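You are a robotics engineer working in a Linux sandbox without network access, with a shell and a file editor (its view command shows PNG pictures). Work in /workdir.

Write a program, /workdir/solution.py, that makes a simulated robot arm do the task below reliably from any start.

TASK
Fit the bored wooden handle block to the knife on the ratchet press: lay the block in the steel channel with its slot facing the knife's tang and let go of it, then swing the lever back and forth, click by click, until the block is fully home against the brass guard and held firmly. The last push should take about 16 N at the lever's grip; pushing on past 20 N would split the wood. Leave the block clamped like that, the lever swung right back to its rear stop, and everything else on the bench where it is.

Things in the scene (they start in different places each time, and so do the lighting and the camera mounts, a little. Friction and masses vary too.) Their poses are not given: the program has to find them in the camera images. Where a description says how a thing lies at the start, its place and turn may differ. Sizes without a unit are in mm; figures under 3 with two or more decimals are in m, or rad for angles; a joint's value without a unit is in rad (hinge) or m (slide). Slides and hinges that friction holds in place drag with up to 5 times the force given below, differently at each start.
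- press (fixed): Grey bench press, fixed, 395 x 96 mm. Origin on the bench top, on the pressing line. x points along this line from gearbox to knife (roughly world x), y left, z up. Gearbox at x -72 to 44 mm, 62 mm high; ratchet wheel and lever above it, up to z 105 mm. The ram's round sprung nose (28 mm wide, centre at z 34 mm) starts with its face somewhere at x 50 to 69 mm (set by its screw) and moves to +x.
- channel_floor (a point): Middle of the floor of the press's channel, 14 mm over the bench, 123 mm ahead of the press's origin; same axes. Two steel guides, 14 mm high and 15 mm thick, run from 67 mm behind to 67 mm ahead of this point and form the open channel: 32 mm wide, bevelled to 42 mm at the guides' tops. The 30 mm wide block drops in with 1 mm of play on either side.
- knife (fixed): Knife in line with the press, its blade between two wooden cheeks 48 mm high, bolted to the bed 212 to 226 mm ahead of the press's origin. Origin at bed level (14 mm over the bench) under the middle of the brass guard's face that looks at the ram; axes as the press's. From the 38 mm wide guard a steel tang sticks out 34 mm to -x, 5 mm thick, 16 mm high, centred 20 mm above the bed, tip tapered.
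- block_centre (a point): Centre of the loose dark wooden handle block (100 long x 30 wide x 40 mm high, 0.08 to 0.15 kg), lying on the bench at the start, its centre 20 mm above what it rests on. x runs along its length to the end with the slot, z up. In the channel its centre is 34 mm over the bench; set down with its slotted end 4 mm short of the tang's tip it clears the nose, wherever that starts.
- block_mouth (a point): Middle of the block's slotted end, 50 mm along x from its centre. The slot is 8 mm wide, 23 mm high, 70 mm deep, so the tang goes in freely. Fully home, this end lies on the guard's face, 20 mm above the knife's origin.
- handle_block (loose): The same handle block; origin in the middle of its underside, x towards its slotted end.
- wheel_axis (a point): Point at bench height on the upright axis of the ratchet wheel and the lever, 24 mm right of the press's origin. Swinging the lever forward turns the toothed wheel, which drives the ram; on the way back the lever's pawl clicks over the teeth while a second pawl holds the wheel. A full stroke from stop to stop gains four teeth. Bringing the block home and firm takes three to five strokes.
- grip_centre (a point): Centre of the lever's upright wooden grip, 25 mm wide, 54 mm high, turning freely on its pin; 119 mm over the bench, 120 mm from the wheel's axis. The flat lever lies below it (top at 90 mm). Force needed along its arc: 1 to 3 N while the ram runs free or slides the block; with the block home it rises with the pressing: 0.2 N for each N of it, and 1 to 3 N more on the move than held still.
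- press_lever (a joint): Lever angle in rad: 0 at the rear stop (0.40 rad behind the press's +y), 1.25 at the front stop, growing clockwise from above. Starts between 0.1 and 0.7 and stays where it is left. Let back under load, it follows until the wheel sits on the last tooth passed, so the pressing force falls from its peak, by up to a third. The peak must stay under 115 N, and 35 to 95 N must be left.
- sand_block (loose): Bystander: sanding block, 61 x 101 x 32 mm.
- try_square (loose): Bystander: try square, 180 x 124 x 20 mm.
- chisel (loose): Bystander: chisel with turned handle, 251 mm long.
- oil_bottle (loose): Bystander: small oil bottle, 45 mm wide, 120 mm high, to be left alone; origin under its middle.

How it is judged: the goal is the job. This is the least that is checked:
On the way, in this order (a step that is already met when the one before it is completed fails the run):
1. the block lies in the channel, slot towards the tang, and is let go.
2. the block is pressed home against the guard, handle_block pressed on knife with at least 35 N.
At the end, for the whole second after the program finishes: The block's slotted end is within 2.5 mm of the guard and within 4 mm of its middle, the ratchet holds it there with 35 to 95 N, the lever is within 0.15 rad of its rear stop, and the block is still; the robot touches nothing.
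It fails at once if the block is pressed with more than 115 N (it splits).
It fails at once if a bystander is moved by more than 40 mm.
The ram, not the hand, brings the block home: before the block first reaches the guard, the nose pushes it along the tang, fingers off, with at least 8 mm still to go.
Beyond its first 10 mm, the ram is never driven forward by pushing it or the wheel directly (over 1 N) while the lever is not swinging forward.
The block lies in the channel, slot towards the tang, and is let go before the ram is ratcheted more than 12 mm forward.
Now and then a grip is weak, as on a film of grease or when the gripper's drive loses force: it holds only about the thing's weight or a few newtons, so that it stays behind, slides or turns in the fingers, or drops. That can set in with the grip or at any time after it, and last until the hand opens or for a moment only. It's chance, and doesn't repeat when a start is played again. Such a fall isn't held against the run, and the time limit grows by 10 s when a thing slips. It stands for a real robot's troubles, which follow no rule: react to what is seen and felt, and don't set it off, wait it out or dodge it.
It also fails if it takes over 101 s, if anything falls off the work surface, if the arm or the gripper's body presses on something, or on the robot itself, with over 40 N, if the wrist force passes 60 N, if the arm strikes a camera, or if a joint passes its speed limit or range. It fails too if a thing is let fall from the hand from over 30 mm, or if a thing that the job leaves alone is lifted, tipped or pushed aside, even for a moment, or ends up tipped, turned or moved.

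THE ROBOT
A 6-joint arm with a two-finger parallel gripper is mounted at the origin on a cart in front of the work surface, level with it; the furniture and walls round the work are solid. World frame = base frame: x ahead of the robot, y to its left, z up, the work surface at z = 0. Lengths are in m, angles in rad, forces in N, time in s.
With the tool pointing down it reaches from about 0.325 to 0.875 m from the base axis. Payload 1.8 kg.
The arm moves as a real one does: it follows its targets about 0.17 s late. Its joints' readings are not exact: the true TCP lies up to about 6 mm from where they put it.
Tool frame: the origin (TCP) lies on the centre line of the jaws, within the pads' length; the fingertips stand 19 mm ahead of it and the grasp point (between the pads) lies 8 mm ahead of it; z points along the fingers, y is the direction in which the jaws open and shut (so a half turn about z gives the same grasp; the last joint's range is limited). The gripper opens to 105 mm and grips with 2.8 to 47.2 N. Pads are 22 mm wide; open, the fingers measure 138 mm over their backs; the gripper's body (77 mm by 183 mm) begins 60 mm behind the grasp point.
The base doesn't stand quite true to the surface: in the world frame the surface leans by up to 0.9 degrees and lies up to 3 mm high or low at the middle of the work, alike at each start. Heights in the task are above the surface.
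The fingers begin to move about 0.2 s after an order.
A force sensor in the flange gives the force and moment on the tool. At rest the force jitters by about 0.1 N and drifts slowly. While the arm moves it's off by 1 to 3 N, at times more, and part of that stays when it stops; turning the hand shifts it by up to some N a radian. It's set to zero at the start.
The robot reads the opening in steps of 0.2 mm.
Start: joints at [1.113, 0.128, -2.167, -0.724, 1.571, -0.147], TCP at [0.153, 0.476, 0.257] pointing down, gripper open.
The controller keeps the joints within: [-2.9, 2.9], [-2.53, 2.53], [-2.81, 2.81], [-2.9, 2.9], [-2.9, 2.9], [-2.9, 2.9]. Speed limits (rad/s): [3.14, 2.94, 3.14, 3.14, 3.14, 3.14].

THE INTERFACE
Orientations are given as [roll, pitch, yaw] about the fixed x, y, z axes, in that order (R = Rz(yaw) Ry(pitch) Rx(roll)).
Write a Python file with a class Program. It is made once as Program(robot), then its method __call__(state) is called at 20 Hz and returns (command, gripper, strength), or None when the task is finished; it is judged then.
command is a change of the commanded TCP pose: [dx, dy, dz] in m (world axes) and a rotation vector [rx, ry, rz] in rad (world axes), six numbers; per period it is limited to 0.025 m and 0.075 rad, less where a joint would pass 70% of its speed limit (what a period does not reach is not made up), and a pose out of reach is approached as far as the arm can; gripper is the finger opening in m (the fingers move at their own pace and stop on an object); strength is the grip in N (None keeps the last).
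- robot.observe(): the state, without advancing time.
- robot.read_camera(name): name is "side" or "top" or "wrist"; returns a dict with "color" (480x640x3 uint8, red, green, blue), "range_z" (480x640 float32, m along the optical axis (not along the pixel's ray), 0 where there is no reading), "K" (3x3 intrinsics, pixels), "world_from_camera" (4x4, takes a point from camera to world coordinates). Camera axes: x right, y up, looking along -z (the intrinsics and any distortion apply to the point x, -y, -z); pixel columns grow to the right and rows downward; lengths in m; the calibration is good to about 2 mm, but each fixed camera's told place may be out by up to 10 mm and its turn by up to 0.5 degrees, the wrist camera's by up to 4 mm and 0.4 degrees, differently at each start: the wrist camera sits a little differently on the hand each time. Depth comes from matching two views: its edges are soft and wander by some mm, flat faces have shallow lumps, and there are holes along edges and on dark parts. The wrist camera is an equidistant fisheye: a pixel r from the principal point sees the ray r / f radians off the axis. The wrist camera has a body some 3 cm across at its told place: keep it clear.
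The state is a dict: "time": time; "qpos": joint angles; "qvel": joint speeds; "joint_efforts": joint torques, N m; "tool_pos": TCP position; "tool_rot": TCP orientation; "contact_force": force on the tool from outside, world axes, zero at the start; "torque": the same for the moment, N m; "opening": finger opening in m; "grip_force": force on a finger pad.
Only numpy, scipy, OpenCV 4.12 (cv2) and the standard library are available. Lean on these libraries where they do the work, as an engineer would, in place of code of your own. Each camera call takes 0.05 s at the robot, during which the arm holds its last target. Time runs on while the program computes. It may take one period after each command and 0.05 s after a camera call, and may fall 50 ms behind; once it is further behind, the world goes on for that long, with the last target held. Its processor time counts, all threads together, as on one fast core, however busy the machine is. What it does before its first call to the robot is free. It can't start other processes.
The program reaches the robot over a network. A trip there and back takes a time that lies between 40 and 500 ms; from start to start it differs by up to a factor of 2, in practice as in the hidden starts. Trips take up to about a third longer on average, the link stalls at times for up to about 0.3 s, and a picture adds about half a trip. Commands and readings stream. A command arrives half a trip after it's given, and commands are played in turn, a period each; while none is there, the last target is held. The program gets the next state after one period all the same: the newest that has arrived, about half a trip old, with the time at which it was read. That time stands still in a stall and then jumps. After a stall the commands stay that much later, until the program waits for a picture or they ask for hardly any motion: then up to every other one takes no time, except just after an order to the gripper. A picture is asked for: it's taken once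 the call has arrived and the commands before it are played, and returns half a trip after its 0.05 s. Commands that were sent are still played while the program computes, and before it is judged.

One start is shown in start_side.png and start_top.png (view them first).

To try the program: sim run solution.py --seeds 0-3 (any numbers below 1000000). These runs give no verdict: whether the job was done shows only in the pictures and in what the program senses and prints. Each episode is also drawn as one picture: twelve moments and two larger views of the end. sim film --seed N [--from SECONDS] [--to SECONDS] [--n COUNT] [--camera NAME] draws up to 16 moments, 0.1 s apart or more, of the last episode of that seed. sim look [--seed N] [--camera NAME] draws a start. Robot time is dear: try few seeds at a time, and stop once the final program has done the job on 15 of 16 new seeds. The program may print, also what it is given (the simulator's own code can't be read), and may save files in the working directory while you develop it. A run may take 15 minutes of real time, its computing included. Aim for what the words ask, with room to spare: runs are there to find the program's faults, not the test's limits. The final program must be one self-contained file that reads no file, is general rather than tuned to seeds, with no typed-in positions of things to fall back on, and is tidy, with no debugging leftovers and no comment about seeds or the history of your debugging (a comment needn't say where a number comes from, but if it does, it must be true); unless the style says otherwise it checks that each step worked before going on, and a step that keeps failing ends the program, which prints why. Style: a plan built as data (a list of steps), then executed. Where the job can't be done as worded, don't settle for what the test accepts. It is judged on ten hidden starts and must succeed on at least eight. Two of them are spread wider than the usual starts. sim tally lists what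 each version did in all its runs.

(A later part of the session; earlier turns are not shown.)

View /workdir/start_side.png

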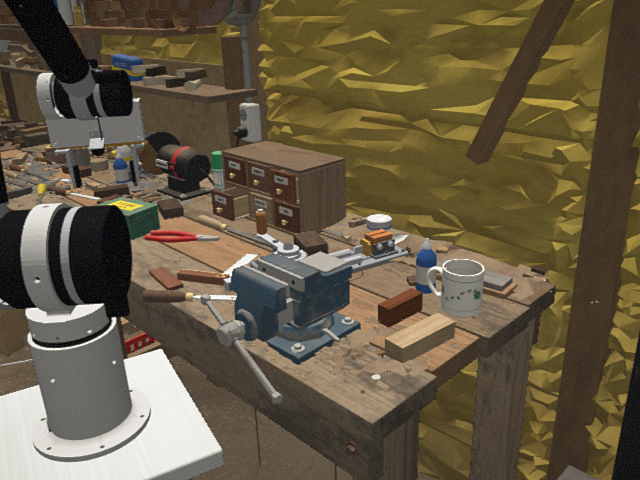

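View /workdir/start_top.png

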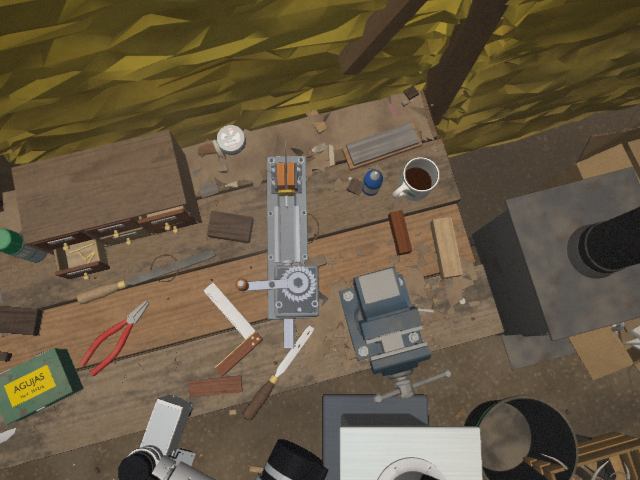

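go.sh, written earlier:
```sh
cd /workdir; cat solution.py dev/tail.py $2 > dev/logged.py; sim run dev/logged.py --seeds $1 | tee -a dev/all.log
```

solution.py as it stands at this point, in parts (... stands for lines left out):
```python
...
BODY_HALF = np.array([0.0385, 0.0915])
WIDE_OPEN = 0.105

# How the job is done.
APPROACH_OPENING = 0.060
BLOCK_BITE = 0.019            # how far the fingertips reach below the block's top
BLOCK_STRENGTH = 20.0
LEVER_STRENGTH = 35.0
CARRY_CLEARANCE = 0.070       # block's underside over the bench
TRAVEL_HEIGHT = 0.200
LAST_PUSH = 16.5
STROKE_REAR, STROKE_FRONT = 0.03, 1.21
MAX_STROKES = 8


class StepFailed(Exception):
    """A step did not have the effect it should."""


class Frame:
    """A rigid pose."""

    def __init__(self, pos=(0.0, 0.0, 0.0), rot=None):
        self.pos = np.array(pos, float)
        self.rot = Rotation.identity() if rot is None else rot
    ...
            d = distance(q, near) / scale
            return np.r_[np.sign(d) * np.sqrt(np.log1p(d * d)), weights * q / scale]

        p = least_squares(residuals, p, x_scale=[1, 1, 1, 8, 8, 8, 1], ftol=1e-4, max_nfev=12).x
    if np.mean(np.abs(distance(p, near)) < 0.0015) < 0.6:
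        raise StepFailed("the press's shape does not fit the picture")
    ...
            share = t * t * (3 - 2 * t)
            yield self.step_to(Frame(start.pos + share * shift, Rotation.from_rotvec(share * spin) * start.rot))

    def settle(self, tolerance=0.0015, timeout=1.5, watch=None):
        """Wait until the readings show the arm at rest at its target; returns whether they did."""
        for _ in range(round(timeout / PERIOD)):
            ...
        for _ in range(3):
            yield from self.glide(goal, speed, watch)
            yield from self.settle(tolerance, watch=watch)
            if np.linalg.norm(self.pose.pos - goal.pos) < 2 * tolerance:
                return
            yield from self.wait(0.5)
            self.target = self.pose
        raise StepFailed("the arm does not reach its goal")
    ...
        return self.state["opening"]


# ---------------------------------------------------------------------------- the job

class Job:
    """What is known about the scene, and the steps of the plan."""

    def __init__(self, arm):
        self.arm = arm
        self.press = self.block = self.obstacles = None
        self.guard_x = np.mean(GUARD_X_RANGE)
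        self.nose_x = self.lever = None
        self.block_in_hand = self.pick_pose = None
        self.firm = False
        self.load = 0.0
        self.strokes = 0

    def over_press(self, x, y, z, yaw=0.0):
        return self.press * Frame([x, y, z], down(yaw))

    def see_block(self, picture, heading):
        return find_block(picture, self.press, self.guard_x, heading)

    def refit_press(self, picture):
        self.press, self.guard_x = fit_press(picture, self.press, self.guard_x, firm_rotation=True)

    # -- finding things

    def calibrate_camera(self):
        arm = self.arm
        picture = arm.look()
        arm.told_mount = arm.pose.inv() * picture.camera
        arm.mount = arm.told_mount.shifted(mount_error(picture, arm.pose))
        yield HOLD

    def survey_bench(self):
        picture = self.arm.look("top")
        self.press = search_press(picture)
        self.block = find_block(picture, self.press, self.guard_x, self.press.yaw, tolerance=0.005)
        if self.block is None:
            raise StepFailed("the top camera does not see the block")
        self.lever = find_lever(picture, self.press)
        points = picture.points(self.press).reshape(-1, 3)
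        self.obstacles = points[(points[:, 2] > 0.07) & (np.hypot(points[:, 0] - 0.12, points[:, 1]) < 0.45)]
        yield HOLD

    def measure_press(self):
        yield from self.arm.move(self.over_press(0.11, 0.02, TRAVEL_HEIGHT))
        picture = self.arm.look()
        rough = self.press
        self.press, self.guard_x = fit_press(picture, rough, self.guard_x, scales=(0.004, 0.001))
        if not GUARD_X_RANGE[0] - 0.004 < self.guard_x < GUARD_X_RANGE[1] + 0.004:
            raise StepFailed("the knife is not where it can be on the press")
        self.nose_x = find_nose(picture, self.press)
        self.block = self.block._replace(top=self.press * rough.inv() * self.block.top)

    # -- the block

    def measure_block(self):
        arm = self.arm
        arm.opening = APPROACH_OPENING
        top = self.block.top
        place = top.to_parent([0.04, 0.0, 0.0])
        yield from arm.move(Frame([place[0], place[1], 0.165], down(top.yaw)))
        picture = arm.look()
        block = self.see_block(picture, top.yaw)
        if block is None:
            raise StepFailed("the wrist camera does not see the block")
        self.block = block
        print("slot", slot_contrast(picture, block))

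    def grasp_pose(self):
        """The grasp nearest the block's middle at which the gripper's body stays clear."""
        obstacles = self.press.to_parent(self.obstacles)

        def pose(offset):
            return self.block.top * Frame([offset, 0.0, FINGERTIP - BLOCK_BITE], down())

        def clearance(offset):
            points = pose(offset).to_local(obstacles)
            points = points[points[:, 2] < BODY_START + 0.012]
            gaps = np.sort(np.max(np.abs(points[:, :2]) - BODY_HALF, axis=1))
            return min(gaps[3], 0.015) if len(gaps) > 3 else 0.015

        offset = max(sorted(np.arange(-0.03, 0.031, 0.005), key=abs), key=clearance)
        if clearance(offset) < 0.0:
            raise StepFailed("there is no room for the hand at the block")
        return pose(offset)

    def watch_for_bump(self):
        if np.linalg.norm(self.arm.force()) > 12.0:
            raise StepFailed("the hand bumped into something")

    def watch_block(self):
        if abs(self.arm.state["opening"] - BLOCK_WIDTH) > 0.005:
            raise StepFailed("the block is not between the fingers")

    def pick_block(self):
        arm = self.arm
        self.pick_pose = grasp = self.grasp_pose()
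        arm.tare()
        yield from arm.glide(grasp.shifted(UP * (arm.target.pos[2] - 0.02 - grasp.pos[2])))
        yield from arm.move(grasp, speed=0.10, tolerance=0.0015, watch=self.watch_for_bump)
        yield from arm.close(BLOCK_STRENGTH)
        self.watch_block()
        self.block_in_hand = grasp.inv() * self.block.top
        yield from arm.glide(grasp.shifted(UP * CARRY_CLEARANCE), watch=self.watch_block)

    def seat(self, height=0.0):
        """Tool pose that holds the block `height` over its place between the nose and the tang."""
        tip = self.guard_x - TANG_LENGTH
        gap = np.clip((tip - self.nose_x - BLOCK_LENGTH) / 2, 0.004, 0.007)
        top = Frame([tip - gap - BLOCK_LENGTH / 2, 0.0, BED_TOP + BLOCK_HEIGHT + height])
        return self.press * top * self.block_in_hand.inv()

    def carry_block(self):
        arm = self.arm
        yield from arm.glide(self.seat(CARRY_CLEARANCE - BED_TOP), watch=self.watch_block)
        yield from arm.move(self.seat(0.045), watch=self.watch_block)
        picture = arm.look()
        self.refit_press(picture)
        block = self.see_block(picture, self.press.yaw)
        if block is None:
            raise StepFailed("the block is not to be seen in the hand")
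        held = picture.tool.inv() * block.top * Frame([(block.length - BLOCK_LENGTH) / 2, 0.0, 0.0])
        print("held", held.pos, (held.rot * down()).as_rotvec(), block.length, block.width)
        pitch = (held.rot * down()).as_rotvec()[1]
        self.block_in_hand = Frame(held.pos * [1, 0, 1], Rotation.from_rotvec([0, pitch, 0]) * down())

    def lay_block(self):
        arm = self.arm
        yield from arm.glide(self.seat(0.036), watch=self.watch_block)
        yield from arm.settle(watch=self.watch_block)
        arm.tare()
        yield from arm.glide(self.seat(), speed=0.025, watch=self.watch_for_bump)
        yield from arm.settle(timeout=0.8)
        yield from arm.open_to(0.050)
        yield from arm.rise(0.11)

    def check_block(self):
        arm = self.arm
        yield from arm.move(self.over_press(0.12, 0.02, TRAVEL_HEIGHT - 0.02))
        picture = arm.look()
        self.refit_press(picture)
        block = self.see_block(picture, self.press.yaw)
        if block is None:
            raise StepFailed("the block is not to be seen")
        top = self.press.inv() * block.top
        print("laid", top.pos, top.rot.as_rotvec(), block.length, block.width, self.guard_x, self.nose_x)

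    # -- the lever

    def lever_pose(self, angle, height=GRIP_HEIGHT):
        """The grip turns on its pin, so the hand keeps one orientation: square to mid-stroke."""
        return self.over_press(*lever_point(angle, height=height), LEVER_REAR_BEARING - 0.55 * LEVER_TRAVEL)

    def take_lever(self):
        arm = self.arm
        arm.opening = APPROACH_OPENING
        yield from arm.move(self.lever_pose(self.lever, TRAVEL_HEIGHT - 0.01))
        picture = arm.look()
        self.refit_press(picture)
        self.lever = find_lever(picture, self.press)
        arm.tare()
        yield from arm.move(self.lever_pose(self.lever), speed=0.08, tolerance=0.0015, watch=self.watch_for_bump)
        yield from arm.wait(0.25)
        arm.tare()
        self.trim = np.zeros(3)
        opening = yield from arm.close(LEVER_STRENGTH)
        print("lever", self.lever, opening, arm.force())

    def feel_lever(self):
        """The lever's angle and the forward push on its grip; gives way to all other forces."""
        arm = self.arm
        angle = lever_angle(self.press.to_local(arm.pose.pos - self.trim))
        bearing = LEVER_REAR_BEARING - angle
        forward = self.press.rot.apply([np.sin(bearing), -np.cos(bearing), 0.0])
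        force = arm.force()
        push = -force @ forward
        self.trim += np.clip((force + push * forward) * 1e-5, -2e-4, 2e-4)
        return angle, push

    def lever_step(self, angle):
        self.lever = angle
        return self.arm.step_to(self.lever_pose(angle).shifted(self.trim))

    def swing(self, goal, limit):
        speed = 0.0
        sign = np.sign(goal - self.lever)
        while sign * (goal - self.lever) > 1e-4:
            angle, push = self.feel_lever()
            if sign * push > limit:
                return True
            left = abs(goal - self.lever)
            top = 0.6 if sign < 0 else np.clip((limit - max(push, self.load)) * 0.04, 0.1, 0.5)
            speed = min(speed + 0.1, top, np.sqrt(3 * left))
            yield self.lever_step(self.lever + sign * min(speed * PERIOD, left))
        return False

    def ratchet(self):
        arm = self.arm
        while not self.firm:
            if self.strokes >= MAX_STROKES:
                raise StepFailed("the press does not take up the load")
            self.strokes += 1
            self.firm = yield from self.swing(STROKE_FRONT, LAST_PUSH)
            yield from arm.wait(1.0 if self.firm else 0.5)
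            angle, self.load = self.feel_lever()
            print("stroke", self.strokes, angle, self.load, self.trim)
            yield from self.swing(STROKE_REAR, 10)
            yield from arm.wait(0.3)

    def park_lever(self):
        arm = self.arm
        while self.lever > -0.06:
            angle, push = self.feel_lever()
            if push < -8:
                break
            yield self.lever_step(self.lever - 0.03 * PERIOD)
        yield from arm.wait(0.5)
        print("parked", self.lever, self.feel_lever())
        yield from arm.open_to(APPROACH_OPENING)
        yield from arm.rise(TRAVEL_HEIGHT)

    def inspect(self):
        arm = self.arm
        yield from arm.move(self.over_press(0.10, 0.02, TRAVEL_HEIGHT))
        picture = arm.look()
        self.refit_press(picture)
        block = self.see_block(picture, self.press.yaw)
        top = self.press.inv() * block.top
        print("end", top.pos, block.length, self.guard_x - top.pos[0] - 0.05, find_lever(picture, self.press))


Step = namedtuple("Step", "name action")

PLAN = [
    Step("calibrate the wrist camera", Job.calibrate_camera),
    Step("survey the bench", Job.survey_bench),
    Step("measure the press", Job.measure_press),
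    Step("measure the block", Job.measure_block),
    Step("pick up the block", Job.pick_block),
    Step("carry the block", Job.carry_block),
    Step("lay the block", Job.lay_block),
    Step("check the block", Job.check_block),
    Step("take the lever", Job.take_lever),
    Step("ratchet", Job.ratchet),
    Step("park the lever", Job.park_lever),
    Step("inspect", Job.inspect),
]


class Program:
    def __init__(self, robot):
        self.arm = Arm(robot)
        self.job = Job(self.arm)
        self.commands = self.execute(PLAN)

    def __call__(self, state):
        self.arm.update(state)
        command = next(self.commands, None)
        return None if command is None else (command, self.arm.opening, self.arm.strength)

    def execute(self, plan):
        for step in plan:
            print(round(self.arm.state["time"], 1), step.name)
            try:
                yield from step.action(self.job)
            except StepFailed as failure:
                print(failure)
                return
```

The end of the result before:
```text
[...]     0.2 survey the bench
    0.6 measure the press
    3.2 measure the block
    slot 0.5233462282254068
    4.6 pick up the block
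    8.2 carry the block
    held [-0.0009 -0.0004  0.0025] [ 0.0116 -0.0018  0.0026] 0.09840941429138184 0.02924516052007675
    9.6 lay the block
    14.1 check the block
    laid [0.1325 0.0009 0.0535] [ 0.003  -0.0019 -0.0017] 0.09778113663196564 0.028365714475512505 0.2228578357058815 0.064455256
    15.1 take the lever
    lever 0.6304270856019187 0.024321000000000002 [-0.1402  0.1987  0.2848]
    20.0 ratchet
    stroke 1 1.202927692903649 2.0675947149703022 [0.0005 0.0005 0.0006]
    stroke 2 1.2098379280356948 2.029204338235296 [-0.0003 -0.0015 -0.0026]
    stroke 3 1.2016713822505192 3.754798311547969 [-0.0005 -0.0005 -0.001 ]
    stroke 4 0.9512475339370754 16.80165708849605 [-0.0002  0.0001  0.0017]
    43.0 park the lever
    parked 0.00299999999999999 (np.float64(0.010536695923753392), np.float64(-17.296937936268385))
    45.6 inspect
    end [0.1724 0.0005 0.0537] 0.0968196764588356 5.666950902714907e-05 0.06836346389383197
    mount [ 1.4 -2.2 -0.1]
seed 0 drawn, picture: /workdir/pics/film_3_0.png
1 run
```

```bash
cd /workdir/dev; python3 pl.py 871664069 17 48; cp m.png m2.png; python3 pl.py 871664069 4 16
```

View /workdir/dev/m2.png

View /workdir/dev/m.png

View /workdir/pics/film_3_0.png

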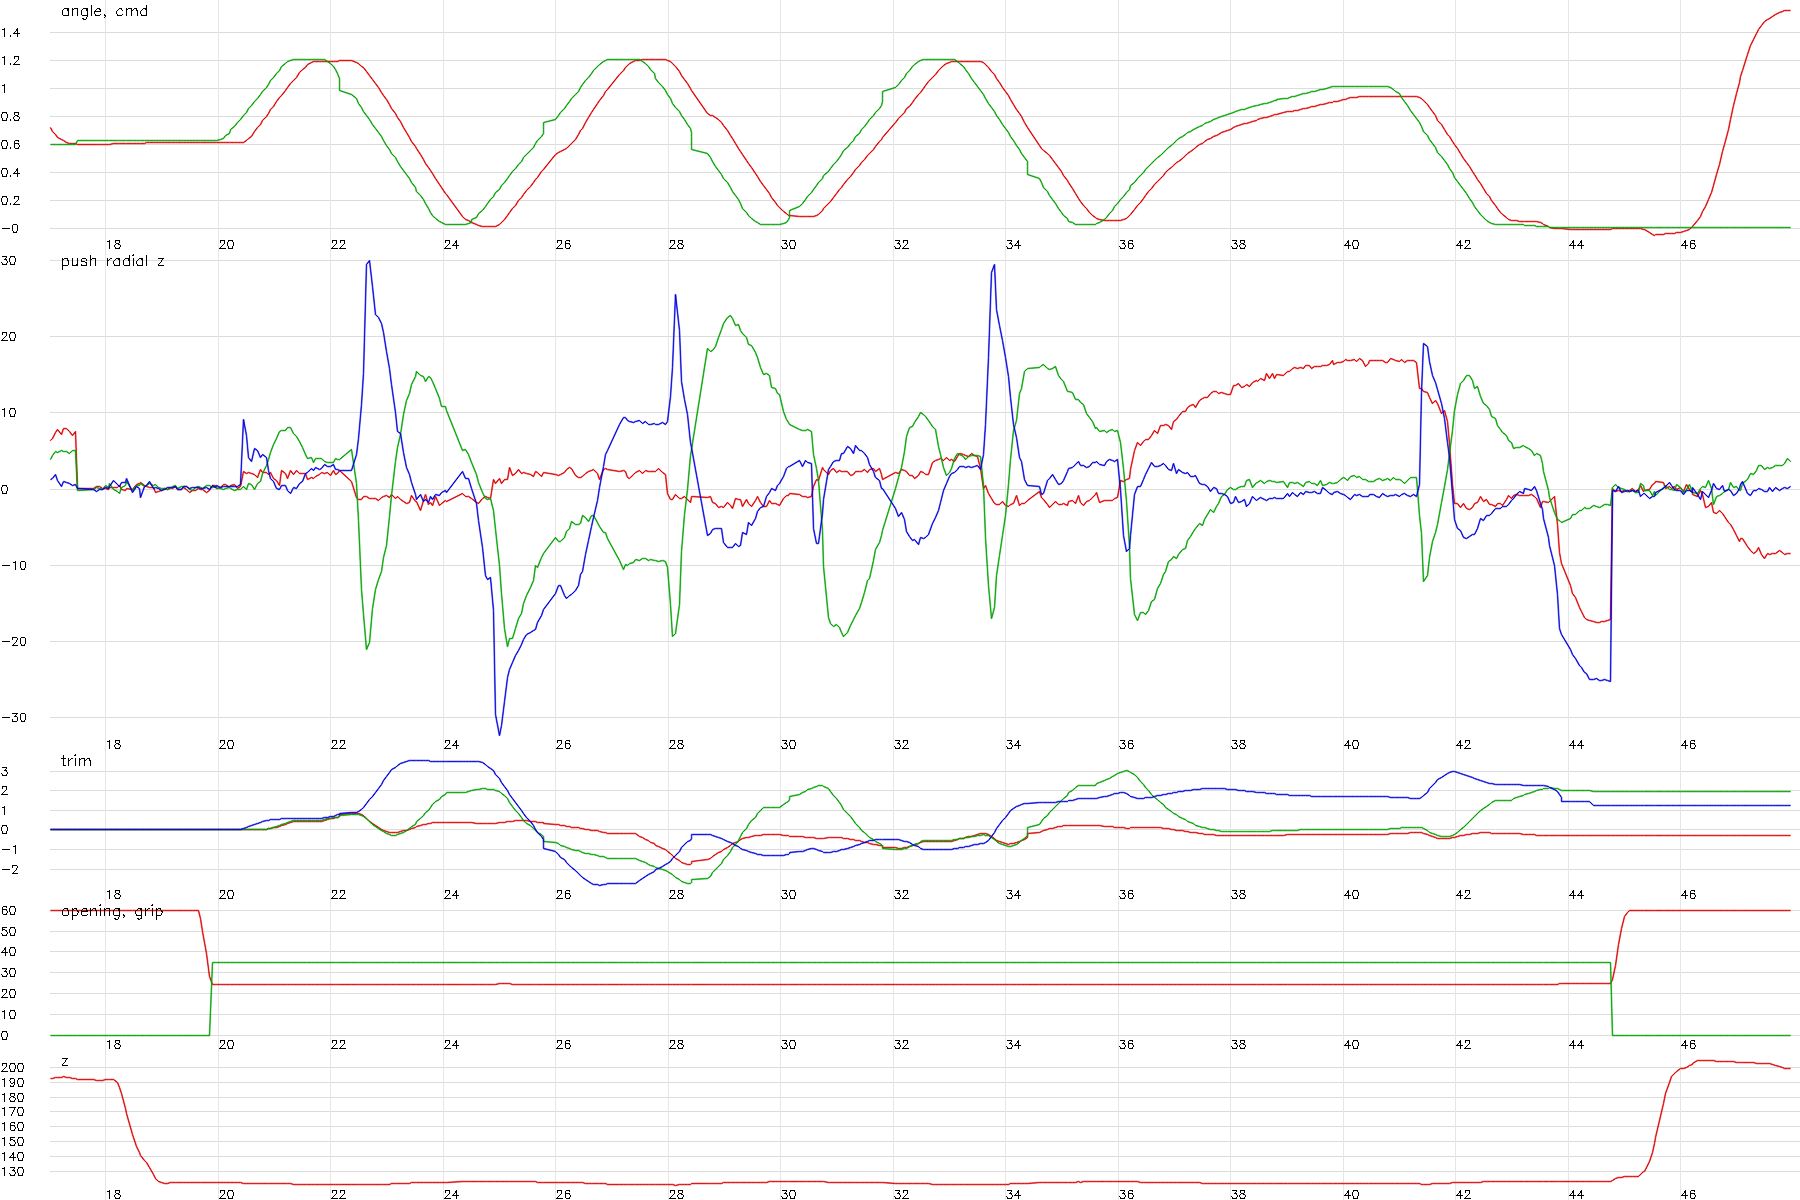

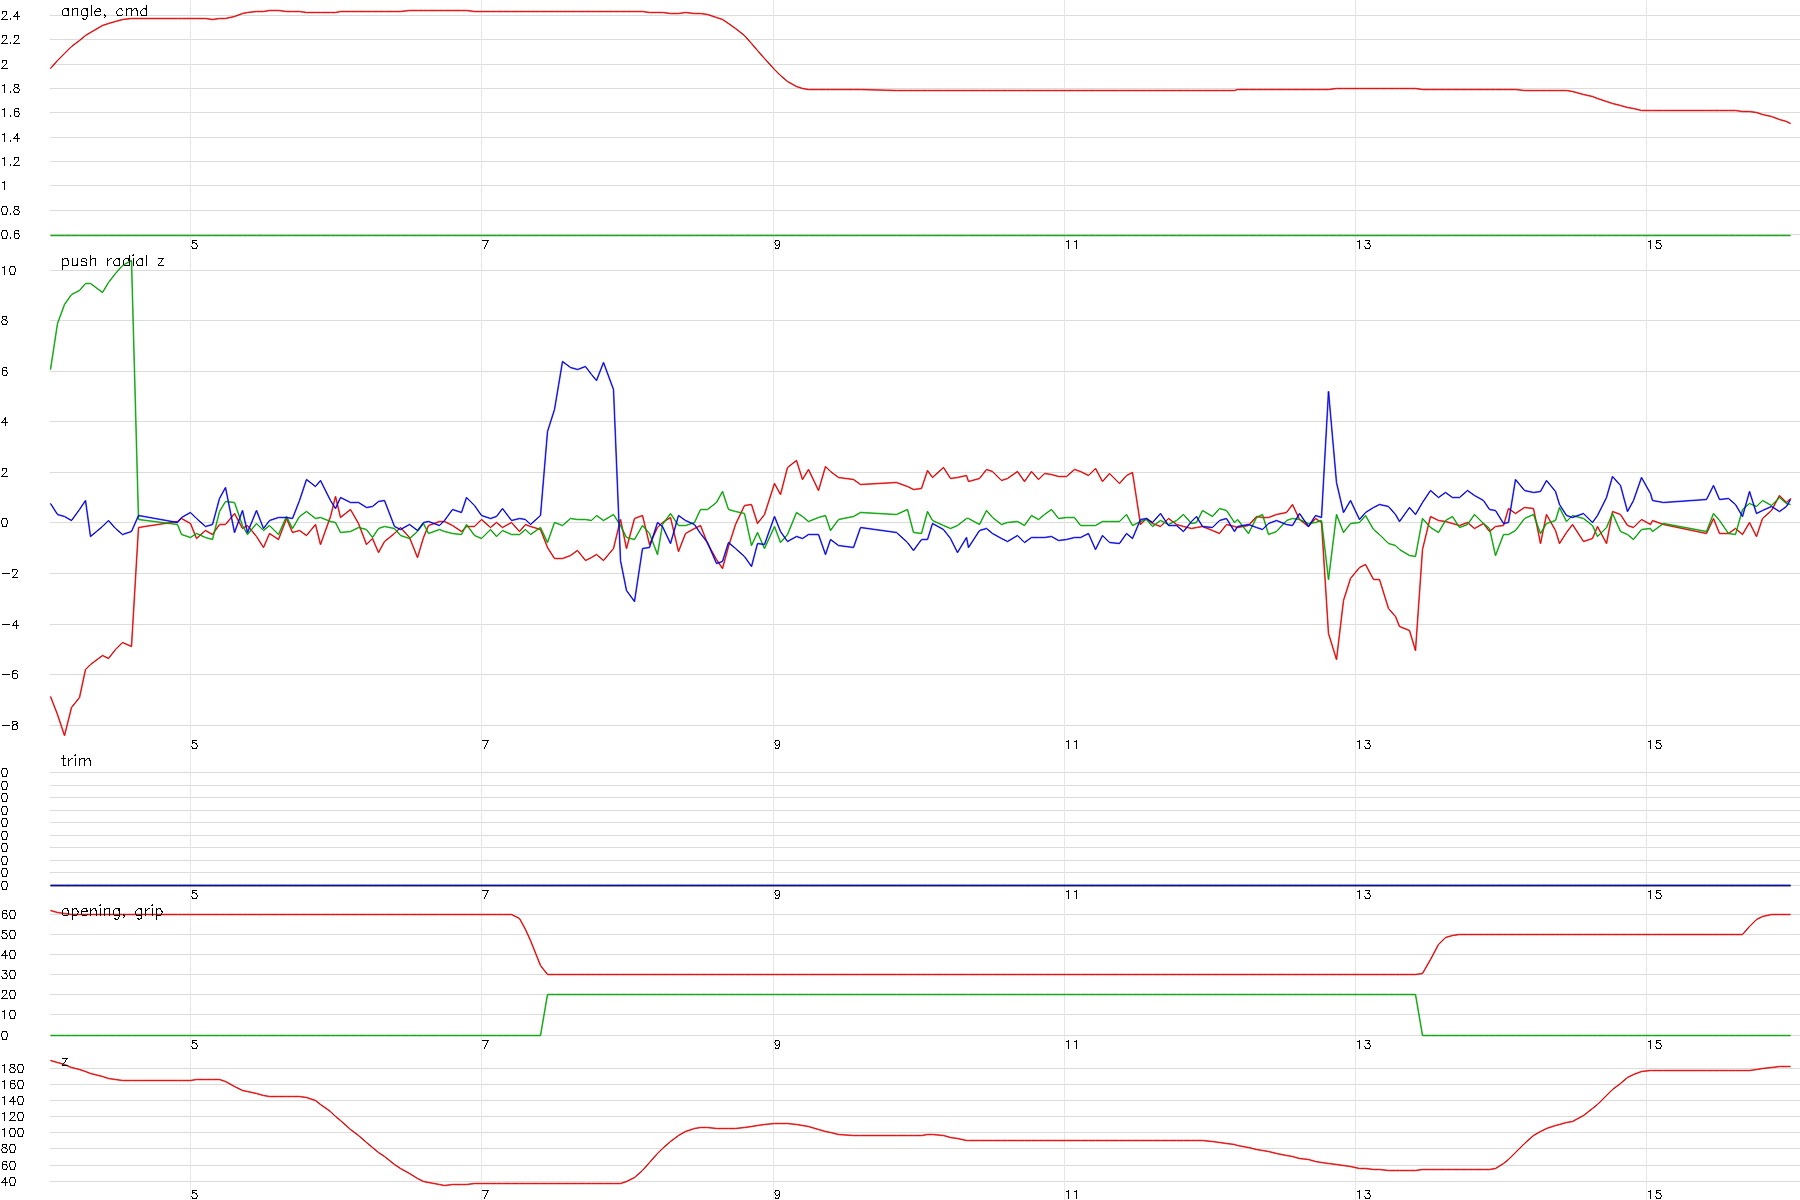

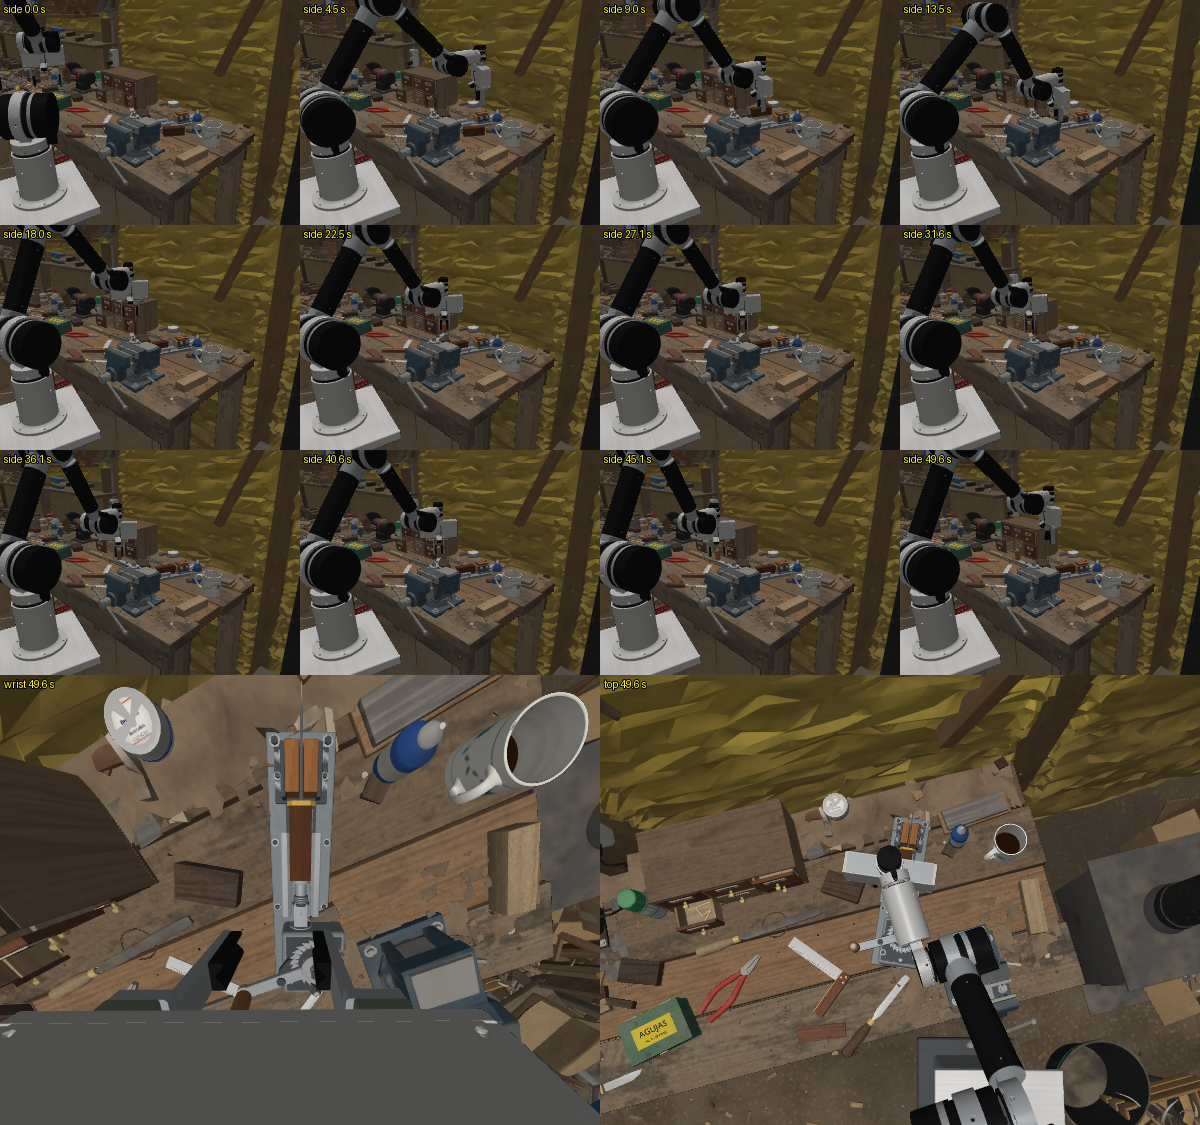

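```bash
cd /workdir; cat > dev/edit1.py <<'E'
s=open('/workdir/solution.py').read()
i=s.index('# ---------------------------------------------------------------------------- the job')
s=s[:i]+'''# ---------------------------------------------------------------------------- the job

class Job:
    """What is known about the scene, and the steps of the plan."""

    def __init__(self, arm):
        self.arm = arm
        self.press = self.obstacles = self.nose_x = None
        self.guard_x = np.mean(GUARD_X_RANGE)
        self.block = self.pick_pose = self.block_in_hand = None
        self.block_lost = self.slot_behind = self.seated = False
        self.searches = self.slot_misses = 0
        self.lever = None                 # the commanded angle while the lever is held
        self.trim = np.zeros(3)           # how far the hand has given way to side forces
        self.free_pushes = []             # force at the grip while the ram still ran free
        self.forward_travel = self.load = 0.0
        self.strokes = 0
        self.firm = False

    def over_press(self, x, y, z, yaw=0.0):
        return self.press * Frame([x, y, z], down(yaw))

    def look_at_press(self):
        picture = self.arm.look()
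        self.press, self.guard_x = fit_press(picture, self.press, self.guard_x, firm_rotation=True)
        return picture

    def see_block(self, picture, heading):
        block = find_block(picture, self.press, self.guard_x, heading)
        if block is None:
            raise StepFailed("the wrist camera does not see the block")
        return block

    def way_to_go(self, block):
        """Distance from the block's front end to the guard; None unless it lies in the channel."""
        top = self.press.inv() * block.top
        square = top.rot.magnitude() < 0.07 and abs(top.pos[1]) < 0.004
        if not square or abs(top.pos[2] - BED_TOP - BLOCK_HEIGHT) > 0.003:
            return None
        return self.guard_x - top.pos[0] - BLOCK_LENGTH / 2

    def watch_for_bump(self):
        if np.linalg.norm(self.arm.force()) > BUMP:
            raise StepFailed("the hand bumped into something")

    def holds_block(self):
        return self.arm.opening == 0 and abs(self.arm.state["opening"] - BLOCK_WIDTH) < 0.005

    def watch_block(self):
        if not self.holds_block():
            raise StepFailed("the block is not between the fingers")

    # -- finding things

    def calibrate_camera(self):
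        arm = self.arm
        yield HOLD
        picture = arm.look()
        arm.told_mount = arm.pose.inv() * picture.camera
        arm.mount = arm.told_mount.shifted(mount_error(picture, arm.pose))

    def survey_bench(self):
        yield HOLD
        picture = self.arm.look("top")
        self.press = search_press(picture)
        self.block = find_block(picture, self.press, self.guard_x, self.press.yaw, tolerance=0.005)
        self.block_lost = self.block is None
        points = picture.points(self.press).reshape(-1, 3)
        self.obstacles = points[(points[:, 2] > 0.07) & (np.hypot(points[:, 0] - 0.12, points[:, 1]) < 0.45)]

    def measure_press(self):
        yield from self.arm.move(self.over_press(0.11, 0.02, TRAVEL_HEIGHT))
        picture = self.arm.look()
        press, guard_x = fit_press(picture, self.press, self.guard_x, scales=(0.004, 0.001))
        if not GUARD_X_RANGE[0] - 0.004 < guard_x < GUARD_X_RANGE[1] + 0.004:
            raise StepFailed("the knife is not where it can be on the press")
        self.nose_x = find_nose(picture, press)
        self.lever = find_lever(picture, press)
        if self.block:
            self.block = self.block._replace(top=press * self.press.inv() * self.block.top)
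        self.press, self.guard_x = press, guard_x

    # -- the block

    def find_block_again(self):
        """After a mishap: put the block back if it is still held, then look where it lies."""
        arm = self.arm
        if self.holds_block():
            yield from self.put_back(self.pick_pose)
        yield from arm.open_to(max(arm.opening, RELEASE_OPENING))
        yield from arm.rise(TRAVEL_HEIGHT - 0.03)
        arm.opening = WIDE_OPEN
        x, y = SEARCH_VIEWS[self.searches % len(SEARCH_VIEWS)]
        self.searches += 1
        yield from arm.move(self.over_press(x, y, TRAVEL_HEIGHT + 0.02))
        self.block = self.see_block(arm.look(), self.press.yaw)
        self.block_lost = self.slot_behind = False
        self.searches = self.slot_misses = 0

    def measure_block(self):
        """Get the block's exact pose, looking at its far end from beyond it to see the slot."""
        arm = self.arm
        self.block_lost = True
        top = self.block.top
        x, y, _ = top.to_parent([0.04 + 0.03 * self.slot_misses, 0.0, 0.0])
        yield from arm.rise(0.165)
        arm.opening = APPROACH_OPENING
        yield from arm.move(Frame([x, y, 0.165], down(top.yaw)))
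        picture = arm.look()
        self.block = self.see_block(picture, top.yaw)
        print("block", self.block.top.pos, self.block.top.rot.as_rotvec(), self.block[1:], slot_contrast(picture, self.block))  # DEV
        if self.block.width > (BLOCK_WIDTH + BLOCK_HEIGHT) / 2:
            raise StepFailed("the block lies on its side")
        self.block_lost = False
        if slot_contrast(picture, self.block) < SLOT_CONTRAST:
            self.slot_misses += 1
            self.slot_behind = self.slot_misses > 1
            raise StepFailed("there is no slot in the block's far end")
        to_go = self.way_to_go(self.block)
        self.seated = to_go is not None and to_go > MIN_WAY_TO_GO

    def plan_grasp(self):
        """The upright grasp nearest the block's middle that keeps the hand clear of other things."""
        obstacles = self.press.to_parent(self.obstacles)
        block = self.block.top * Frame([0.0, 0.0, -BLOCK_BITE / 2])
        tips = [(x, side * (APPROACH_OPENING / 2 + y), FINGERTIP)
                for x in (-PAD_FRONT, PAD_FRONT) for y in (0.0, 0.008, 0.016) for side in (1, -1)]

        def clearance(grasp):
            points = grasp.to_local(obstacles)
            gaps = np.sort(np.max(np.abs(points[points[:, 2] < BODY_START + 0.012, :2]) - BODY_HALF, axis=1))
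            fingers = press_distance(self.press.to_local(grasp.to_parent(tips)), self.guard_x).min()
            return min(gaps[3] if len(gaps) > 3 else np.inf, 4 * fingers, 0.015)

        upright = Rotation.align_vectors([self.press.axis(2)], [UP])[0] * down(block.yaw)
        grasps = [Frame(block.to_parent([along, 0.0, 0.0]) + UP * (FINGERTIP - BLOCK_BITE / 2 + higher), upright)
                  for higher in (0.0, 0.005, 0.009) for along in sorted(np.arange(-6, 7) * 0.005, key=abs)]
        grasp = max(grasps, key=clearance)
        if clearance(grasp) < 0.0:
            raise StepFailed("there is no room for the hand at the block")
        return grasp

    def pick_block(self):
        arm = self.arm
        self.block_lost = True
        self.pick_pose = grasp = self.plan_grasp()
        yield from arm.glide(grasp.shifted(UP * (arm.target.pos[2] - 0.02 - grasp.pos[2])))
        arm.tare()
        yield from arm.move(grasp, speed=0.08, tolerance=0.0015, watch=self.watch_for_bump)
        yield from arm.close(BLOCK_STRENGTH)
        self.watch_block()
        self.block_in_hand = Frame((grasp.inv() * self.block.top).pos * [1, 0, 1], down())
        yield from arm.glide(grasp.shifted(UP * 0.012), speed=0.03, watch=self.watch_block)
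        yield from arm.glide(grasp.shifted(UP * CARRY_CLEARANCE), watch=self.watch_block)

    def lower_block(self, goal):
        """Lower the held block until it meets something; returns how far short of the goal that was."""
        arm = self.arm
        yield from arm.settle(watch=self.watch_block)
        yield from arm.wait(0.15)
        arm.tare()
        up = self.press.axis(2)
        height = (arm.target.pos - goal.pos) @ up
        aside = np.zeros(3)
        for tick in range(400):
            self.watch_block()
            force = arm.force()
            short = (arm.pose.pos - goal.pos) @ up
            if force @ up > BUMP or (height == 0 and short < 0.002):
                break
            aside += np.clip((force - (force @ up) * up) * 2e-5, -2e-4, 2e-4)
            height = max(height - PERIOD * min(0.005 * (tick + 1), 0.012 + 0.6 * height, 0.03), 0.0)
            yield arm.step_to(goal.shifted(up * height + aside))
            if height == 0 and short < 0.004 and np.abs(arm.state["qvel"]).max() < 0.01:
                break
        if force @ up > BUMP:
            yield arm.step_to(goal.shifted(up * short + aside))
        return short

    def put_back(self, pose):
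        arm = self.arm
        above = pose.shifted(UP * CARRY_CLEARANCE)
        yield from arm.rise(above.pos[2])
        yield from arm.glide(above, watch=self.watch_block)
        yield from self.lower_block(pose)
        yield from arm.open_to(RELEASE_OPENING)

    def turn_block_round(self):
        """The wrist cannot make half a turn: turn the block far enough to take it anew, slot ahead."""
        yield from self.pick_block()
        grasp = self.pick_pose
        spin = Rotation.from_rotvec(self.press.axis(2) * 2.2 * (1 if grasp.yaw > 0 else -1))
        self.pick_pose = Frame(grasp.pos, spin * grasp.rot)
        yield from self.put_back(self.pick_pose)
        top = self.pick_pose * self.block_in_hand * Frame(rot=turn(np.pi))
        self.block = self.block._replace(top=top)
        self.block_lost = self.slot_behind = False
        self.slot_misses = 0

    def seat(self, height=0.0):
        """Tool pose that holds the block `height` over its place between the nose and the tang."""
        tip = self.guard_x - TANG_LENGTH
        gap = np.clip((tip - self.nose_x - BLOCK_LENGTH) / 2, 0.004, 0.007)
        top = Frame([tip - gap - BLOCK_LENGTH / 2, 0.0, BED_TOP + BLOCK_HEIGHT + height])
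        return self.press * top * self.block_in_hand.inv()

    def carry_block(self):
        """Bring the block over the channel and see there how it sits in the fingers."""
        arm = self.arm
        yield from arm.move(self.seat(CARRY_CLEARANCE - BED_TOP), watch=self.watch_block)
        picture = self.look_at_press()
        block = self.see_block(picture, self.press.yaw)
        hidden = max(BLOCK_LENGTH - OUTLINE_LOSS - block.length, 0.0)
        held = picture.tool.inv() * block.top * Frame([-hidden / 2, 0.0, 0.0])
        pitch = (held.rot * down()).as_rotvec()[1]
        print("held", held.pos, (held.rot * down()).as_rotvec(), block[1:])  # DEV
        if abs(pitch) > 0.4 or abs(held.pos[1]) > 0.005 or held.pos[2] > FINGERTIP:
            raise StepFailed("the block has slipped in the fingers")
        self.block_in_hand = Frame(held.pos * [1, 0, 1], Rotation.from_rotvec([0, pitch, 0]) * down())

    def lay_block(self):
        arm = self.arm
        yield from arm.glide(self.seat(0.038), watch=self.watch_block)
        short = yield from self.lower_block(self.seat())
        print("short", short, arm.force())  # DEV
        if short > 0.010:
            raise StepFailed("the block met something above the channel's floor")
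        yield from arm.open_to(RELEASE_OPENING)
        yield from arm.rise(0.11)

    def check_block(self):
        yield from self.arm.move(self.over_press(0.12, 0.02, TRAVEL_HEIGHT - 0.02))
        picture = self.look_at_press()
        to_go = self.way_to_go(self.see_block(picture, self.press.yaw))
        print("to go", to_go, self.guard_x, self.nose_x)  # DEV
        if to_go is None or to_go < MIN_WAY_TO_GO:
            raise StepFailed("the block does not lie in the channel short of the guard")
        self.block_lost, self.seated = False, True

    # -- the lever

    def lever_pose(self, angle, height=GRIP_HEIGHT):
        """The grip turns on its pin, so the hand keeps one orientation: square to mid-stroke."""
        return self.over_press(*lever_point(angle, height=height), LEVER_REAR_BEARING - 0.55 * LEVER_TRAVEL)

    def look_at_lever(self):
        """Let go of anything held, go over the grip and measure the lever's angle from there."""
        arm = self.arm
        if arm.opening == 0:
            yield from arm.open_to(APPROACH_OPENING)
            self.lever = lever_angle(self.press.to_local(arm.pose.pos))
        arm.opening = APPROACH_OPENING
        yield from arm.rise(TRAVEL_HEIGHT - 0.025)
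        for _ in range(2):
            guess = self.lever
            yield from arm.move(self.lever_pose(guess, TRAVEL_HEIGHT - 0.01))
            self.lever = find_lever(self.look_at_press(), self.press)
            if abs(self.lever - guess) < 0.12:
                break

    def take_lever(self):
        arm = self.arm
        yield from self.look_at_lever()
        arm.tare()
        yield from arm.move(self.lever_pose(self.lever), speed=0.08, tolerance=0.0015, watch=self.watch_for_bump)
        yield from arm.wait(0.25)
        arm.tare()
        self.trim = np.zeros(3)
        yield from arm.close(LEVER_STRENGTH)
        self.feel_lever()

    def feel_lever(self):
        """The lever's angle and the forward push on its grip; gives way to all other forces."""
        arm = self.arm
        if abs(arm.state["opening"] - GRIP_WIDTH) > 0.005:
            raise StepFailed("the fingers do not hold the lever's grip")
        angle = lever_angle(self.press.to_local(arm.pose.pos - self.trim))
        bearing = LEVER_REAR_BEARING - angle
        forward = self.press.rot.apply([np.sin(bearing), -np.cos(bearing), 0.0])
        force = arm.force()
        if np.linalg.norm(force) > 45.0:
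            raise StepFailed("the lever binds")
        push = -force @ forward
        self.trim += np.clip((force + push * forward) * 1e-5, -2e-4, 2e-4)
        return angle, push

    def lever_step(self, angle):
        self.lever = angle
        return self.arm.step_to(self.lever_pose(angle).shifted(self.trim))

    def lever_rest(self, timeout=1.5):
        """Hold the lever until the readings have caught up; returns its angle and the push."""
        for tick in range(round(timeout / PERIOD)):
            angle, push = self.feel_lever()
            if tick > 4 and np.abs(self.arm.state["qvel"]).max() < 0.02:
                break
            yield self.lever_step(self.lever)
        return angle, push

    def drag(self):
        return np.median(self.free_pushes) if len(self.free_pushes) > 8 else 2.0

    def swing_forward(self):
        """One stroke, slowing as the force builds; it ends early when the last push is reached."""
        speed, start = 0.0, self.lever
        while True:
            angle, push = self.feel_lever()
            if self.forward_travel < FREE_TRAVEL and angle > start + 0.08:
                self.free_pushes.append(push)
            spare = self.drag() + LAST_PUSH_OVER_DRAG - push
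            # The arm yields under load, so the command leads the lever.
            left = STROKE_FRONT + ARM_GIVE * max(push - self.drag(), 0.0) - self.lever
            if spare <= 0 or left <= 1e-3 or angle > STROKE_FRONT:
                break
            self.load = max(self.load, push)
            wary = np.clip(0.06 * (self.drag() + LAST_PUSH_OVER_DRAG - self.load), 0.1, SWING_SPEED)
            speed = min(speed + SWING_ACCELERATION * PERIOD, wary, np.sqrt(2 * SWING_ACCELERATION * left))
            step = min(speed * PERIOD, left)
            self.forward_travel += step
            yield self.lever_step(self.lever + step)
        # Close to the front stop the force could be the stop's; the next stroke settles that.
        self.firm = spare <= 0 and angle < STROKE_FRONT
        angle, push = yield from self.lever_rest()
        print("stroke", self.strokes, angle, push, self.drag(), self.firm)  # DEV

    def swing_back(self):
        speed = 0.0
        while self.lever > STROKE_REAR + 1e-3:
            angle, push = self.feel_lever()
            if push < -self.drag() - 10.0:
                if angle > 0.15:
                    raise StepFailed("the lever does not swing back")
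                break
            left = self.lever - STROKE_REAR
            speed = min(speed + SWING_ACCELERATION * PERIOD, SWING_SPEED, np.sqrt(2 * SWING_ACCELERATION * left))
            yield self.lever_step(self.lever - min(speed * PERIOD, left))
        yield from self.lever_rest()

    def ratchet(self):
        while not self.firm:
            if self.strokes >= MAX_STROKES:
                raise StepFailed("the press does not take up the load")
            if self.lever > (0.8 if self.strokes == 0 else 0.3):
                yield from self.swing_back()
            self.strokes += 1
            yield from self.swing_forward()

    def park_lever(self):
        """Swing back and creep the last of the way, until the rear stop is reached or felt."""
        yield from self.swing_back()
        while self.lever > -0.08:
            angle, push = self.feel_lever()
            if angle < 0.015 or push < -self.drag() - 3.0:
                break
            yield self.lever_step(self.lever - 0.03 * PERIOD)
        print("park", self.lever, self.feel_lever())  # DEV
        yield from self.look_at_lever()
        print("parked", self.lever)  # DEV
        if self.lever > 0.08:
            raise StepFailed("the lever is not at its rear stop")

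    def inspect(self):
        yield from self.arm.move(self.over_press(0.13, 0.02, TRAVEL_HEIGHT))
        to_go = self.way_to_go(self.see_block(self.look_at_press(), self.press.yaw))
        print("end gap", to_go)  # DEV
        if to_go is None or to_go > 0.0025:
            raise StepFailed("the block is clamped but not home against the guard")


# A step is left out unless needed(job). If it fails, the plan goes on from the step `resume_at`.
Step = namedtuple("Step", "name action resume_at needed tries", defaults=(lambda job: True, 4))


def block_loose(job):
    return not job.seated


PLAN = [
    Step("calibrate the camera", Job.calibrate_camera, "calibrate the camera"),
    Step("survey the bench", Job.survey_bench, "survey the bench"),
    Step("measure the press", Job.measure_press, "measure the press"),
    Step("find the block again", Job.find_block_again, "find the block again", lambda job: job.block_lost),
    Step("turn the block round", Job.turn_block_round, "find the block again", lambda job: job.slot_behind),
    Step("measure the block", Job.measure_block, "find the block again", tries=5),
    Step("pick up the block", Job.pick_block, "find the block again", block_loose),
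    Step("carry the block", Job.carry_block, "find the block again", block_loose),
    Step("lay the block", Job.lay_block, "carry the block", block_loose),
    Step("check the block", Job.check_block, "find the block again", block_loose),
    Step("take the lever", Job.take_lever, "take the lever"),
    Step("ratchet the block home", Job.ratchet, "take the lever"),
    Step("park the lever", Job.park_lever, "take the lever"),
    Step("inspect the result", Job.inspect, "inspect the result", tries=2),
]


class Program:
    def __init__(self, robot):
        self.arm = Arm(robot)
        self.job = Job(self.arm)
        self.commands = self.execute(PLAN)

    def __call__(self, state):
        self.arm.update(state)
        command = next(self.commands, None)
        return None if command is None else (command, self.arm.opening, self.arm.strength)

    def execute(self, plan):
        names = [step.name for step in plan]
        failures = Counter()
        index = 0
        while index < len(plan):
            step = plan[index]
            try:
                if step.needed(self.job):
                    yield from step.action(self.job)
                index += 1
            except StepFailed as failure:
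                failures[step.name] += 1
                print(f"{self.arm.state['time']:.1f} s, {step.name}: {failure}")
                if failures[step.name] >= step.tries:
                    print(f"Giving up: '{step.name}' failed {step.tries} times.")
                    return
                index = names.index(step.resume_at)
        print("Done: the block is home and clamped, the lever is at its rear stop.")
'''
a=s.index('# How the job is done.');b=s.index('class StepFailed')
s=s[:a]+'''# How the job is done.
APPROACH_OPENING, RELEASE_OPENING = 0.060, 0.050
BLOCK_BITE = 0.019            # how far the fingertips reach below the block's top
BLOCK_STRENGTH, LEVER_STRENGTH = 20.0, 25.0
BUMP = 10.0
CARRY_CLEARANCE = 0.070       # the block's underside over the bench
TRAVEL_HEIGHT = 0.200
SEARCH_VIEWS = [(0.11, -0.07), (0.19, -0.12), (0.03, -0.02), (0.12, 0.08)]   # in the press's frame
SLOT_CONTRAST = 0.12
OUTLINE_LOSS = 0.002          # a face's outline comes out about this much too short
MIN_WAY_TO_GO = 0.015         # left for the ram to do
STROKE_REAR, STROKE_FRONT = 0.03, 1.20
SWING_SPEED, SWING_ACCELERATION = 0.55, 0.9
ARM_GIVE = 0.003              # lever angle lost per N of push
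FREE_TRAVEL = 1.3             # forward swing within which the block cannot yet be home
LAST_PUSH_OVER_DRAG = 14.0    # 70 N on the block; about 16 N at the grip, drag included
MAX_STROKES = 9


'''+s[b:]
s=s.replace('''            if np.linalg.norm(self.pose.pos - goal.pos) < 2 * tolerance:
                return
''','''            if np.linalg.norm(self.pose.pos - goal.pos) < 0.005:
                return
''').replace('timeout=1.5, watch=None','timeout=2.0, watch=None').replace('max_nfev=12','max_nfev=25')
open('/workdir/solution.py','w').write(s)
E
python3 dev/edit1.py; bash dev/go.sh 1-4
```

```text
seed 1: ran (53.37 s, 0.3 s of it while the program computed)
  peaks (forces smoothed over 0.04 s; joint_speed as a share of its limit): {'wrist_N': 30.28, 'joint_speed': 0.31}
  printed:
    ID 75429456
    block [0.619  0.0681 0.0339] [0.0173 0.0126 0.2567] (0.09914000332355499, 0.03360969200730324) 0.34179284307216556
    held [0.0045 0.     0.0014] [-0.001   0.0015 -0.0127] (0.09965553879737854, 0.029763484373688698)
    short 0.001480885556861191 [ 0.0999 -2.8096  0.4364]
    to go 0.04130419784558721 0.21730623365028948 0.05714277
    stroke 1 1.1468341354427833 1.8328341089271047 1.8233775830600571 False
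    stroke 2 1.1576138117499135 1.8046470160756776 1.7936184725053583 False
    stroke 3 1.1607598159193917 7.716527784598203 1.7936184725053583 False
    stroke 4 0.9436869464269968 16.322125521377036 1.7936184725053583 True
    park -0.00300000000000001 (np.float64(0.015096179290845058), np.float64(-6.825339446785498))
    parked 0.03633396628160673
    end gap -9.352284531292943e-05
    Done: the block is home and clamped, the lever is at its rear stop.
    mount [ 1.7  2.3 -1.6]
seed 2: ran (59.18 s, 0.31 s of it while the program computed)
  peaks (forces smoothed over 0.04 s; joint_speed as a share of its limit): {'wrist_N': 33.66, 'joint_speed': 0.43}
  printed:
    ID 75447996
    block [0.5737 0.1083 0.0343] [0.0132 0.0064 0.5588] (0.09977003931999207, 0.03005361557006836) 0.43148052998807973
    held [-0.0007  0.      0.001 ] [ 0.0033  0.0032 -0.0059] (0.09958039224147797, 0.02972409315407276)
    short 0.001394759325513409 [ 0.1627 -0.2843 -0.0319]
    to go 0.041316753409647036 0.2214831464858852 0.054322224
    stroke 1 1.179984811985177 2.0198032449176946 2.8958339293836493 False
    stroke 2 1.1961894940164863 2.558883579398204 2.8264166979670966 False
    stroke 3 1.1878544897599328 1.9516502878467374 2.8264166979670966 False
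    stroke 4 1.1272348236613827 16.619905438759798 2.8264166979670966 False
    stroke 5 0.4159879149145589 17.078417142947803 2.8264166979670966 True
    park -0.014115208813397829 (np.float64(0.014843798252685225), np.float64(-2.1756016884943734))
    parked 0.030105931512098505
    end gap 0.0009106273637935342
    Done: the block is home and clamped, the lever is at its rear stop.
    mount [ 3.2 -0.9 -3. ]
seed 3: ran (51.38 s, 0.29 s of it while the program computed)
  peaks (forces smoothed over 0.04 s; joint_speed as a share of its limit): {'wrist_N': 29.62, 'joint_speed': 0.47}
  printed:
    ID 75429477
    block [0.6091 0.0894 0.0344] [0.0217 0.0085 0.7465] (0.0993993878364563, 0.03100716881453991) 0.6110565378308109
    held [-0.0003 -0.0004  0.0015] [ 0.002  -0.0007 -0.0003] (0.0991765558719635, 0.029439670965075493)
    short 0.0015843548876567218 [ 0.3605 -3.5014  1.1645]
    to go 0.04146229353795659 0.21844416653647336 0.05727768
    stroke 1 1.1417407131624795 2.5112482596348342 2.9955580044569894 False
    stroke 2 1.1819152578941834 2.029249885169519 2.760683964852642 False
    stroke 3 1.2005822185331505 8.153392632797898 2.760683964852642 False
    stroke 4 0.9908968023048599 16.537769140521252 2.760683964852642 True
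    park 0.00149999999999999 (np.float64(0.014518481011522644), np.float64(-1.9777881268270854))
    parked 0.035600532176838895
    end gap -3.5038761456732126e-05
    Done: the block is home and clamped, the lever is at its rear stop.
    mount [-0.2 -0.8 -0.6]
seed 4: ran (57.74 s, 0.32 s of it while the program computed)
  peaks (forces smoothed over 0.04 s; joint_speed as a share of its limit): {'wrist_N': 37.17, 'joint_speed': 0.31}
  printed:
    ID 75682442
    block [0.5822 0.0424 0.0344] [0.0223 0.0129 0.2258] (0.10082124173641205, 0.030928559601306915) 0.4840549938589361
    held [-0.0002 -0.      0.0038] [ 0.002   0.006  -0.0032] (0.09927592426538467, 0.029634157195687294)
    short 0.008319954707651211 [ -3.0141 -10.6844   8.3378]
    to go 0.03974948093058671 0.22540010821134887 0.05179935
    stroke 1 1.1383798283603754 1.330123730483092 1.7883562742516803 False
    stroke 2 1.1833598948149675 0.8250091034719145 1.4683631932508763 False
    stroke 3 1.1936858350012969 0.7713810331706044 1.4683631932508763 False
    stroke 4 1.1906475872263798 6.732807519478872 1.4683631932508763 False
    stroke 5 0.9943353155347028 15.369061827562662 1.4683631932508763 True
    park 0.00449999999999999 (np.float64(0.017739461117327382), np.float64(-5.61820640902194))
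    parked 0.02887700379177289
    end gap -0.0002175502208538599
    Done: the block is home and clamped, the lever is at its rear stop.
    mount [-0.6 -0.5 -5.5]
seed 1 drawn, picture: /workdir/pics/film_7_1.png
seed 2 drawn, picture: /workdir/pics/film_7_2.png
seed 3 drawn, picture: /workdir/pics/film_7_3.png
seed 4 drawn, picture: /workdir/pics/film_7_4.png
4 run
```

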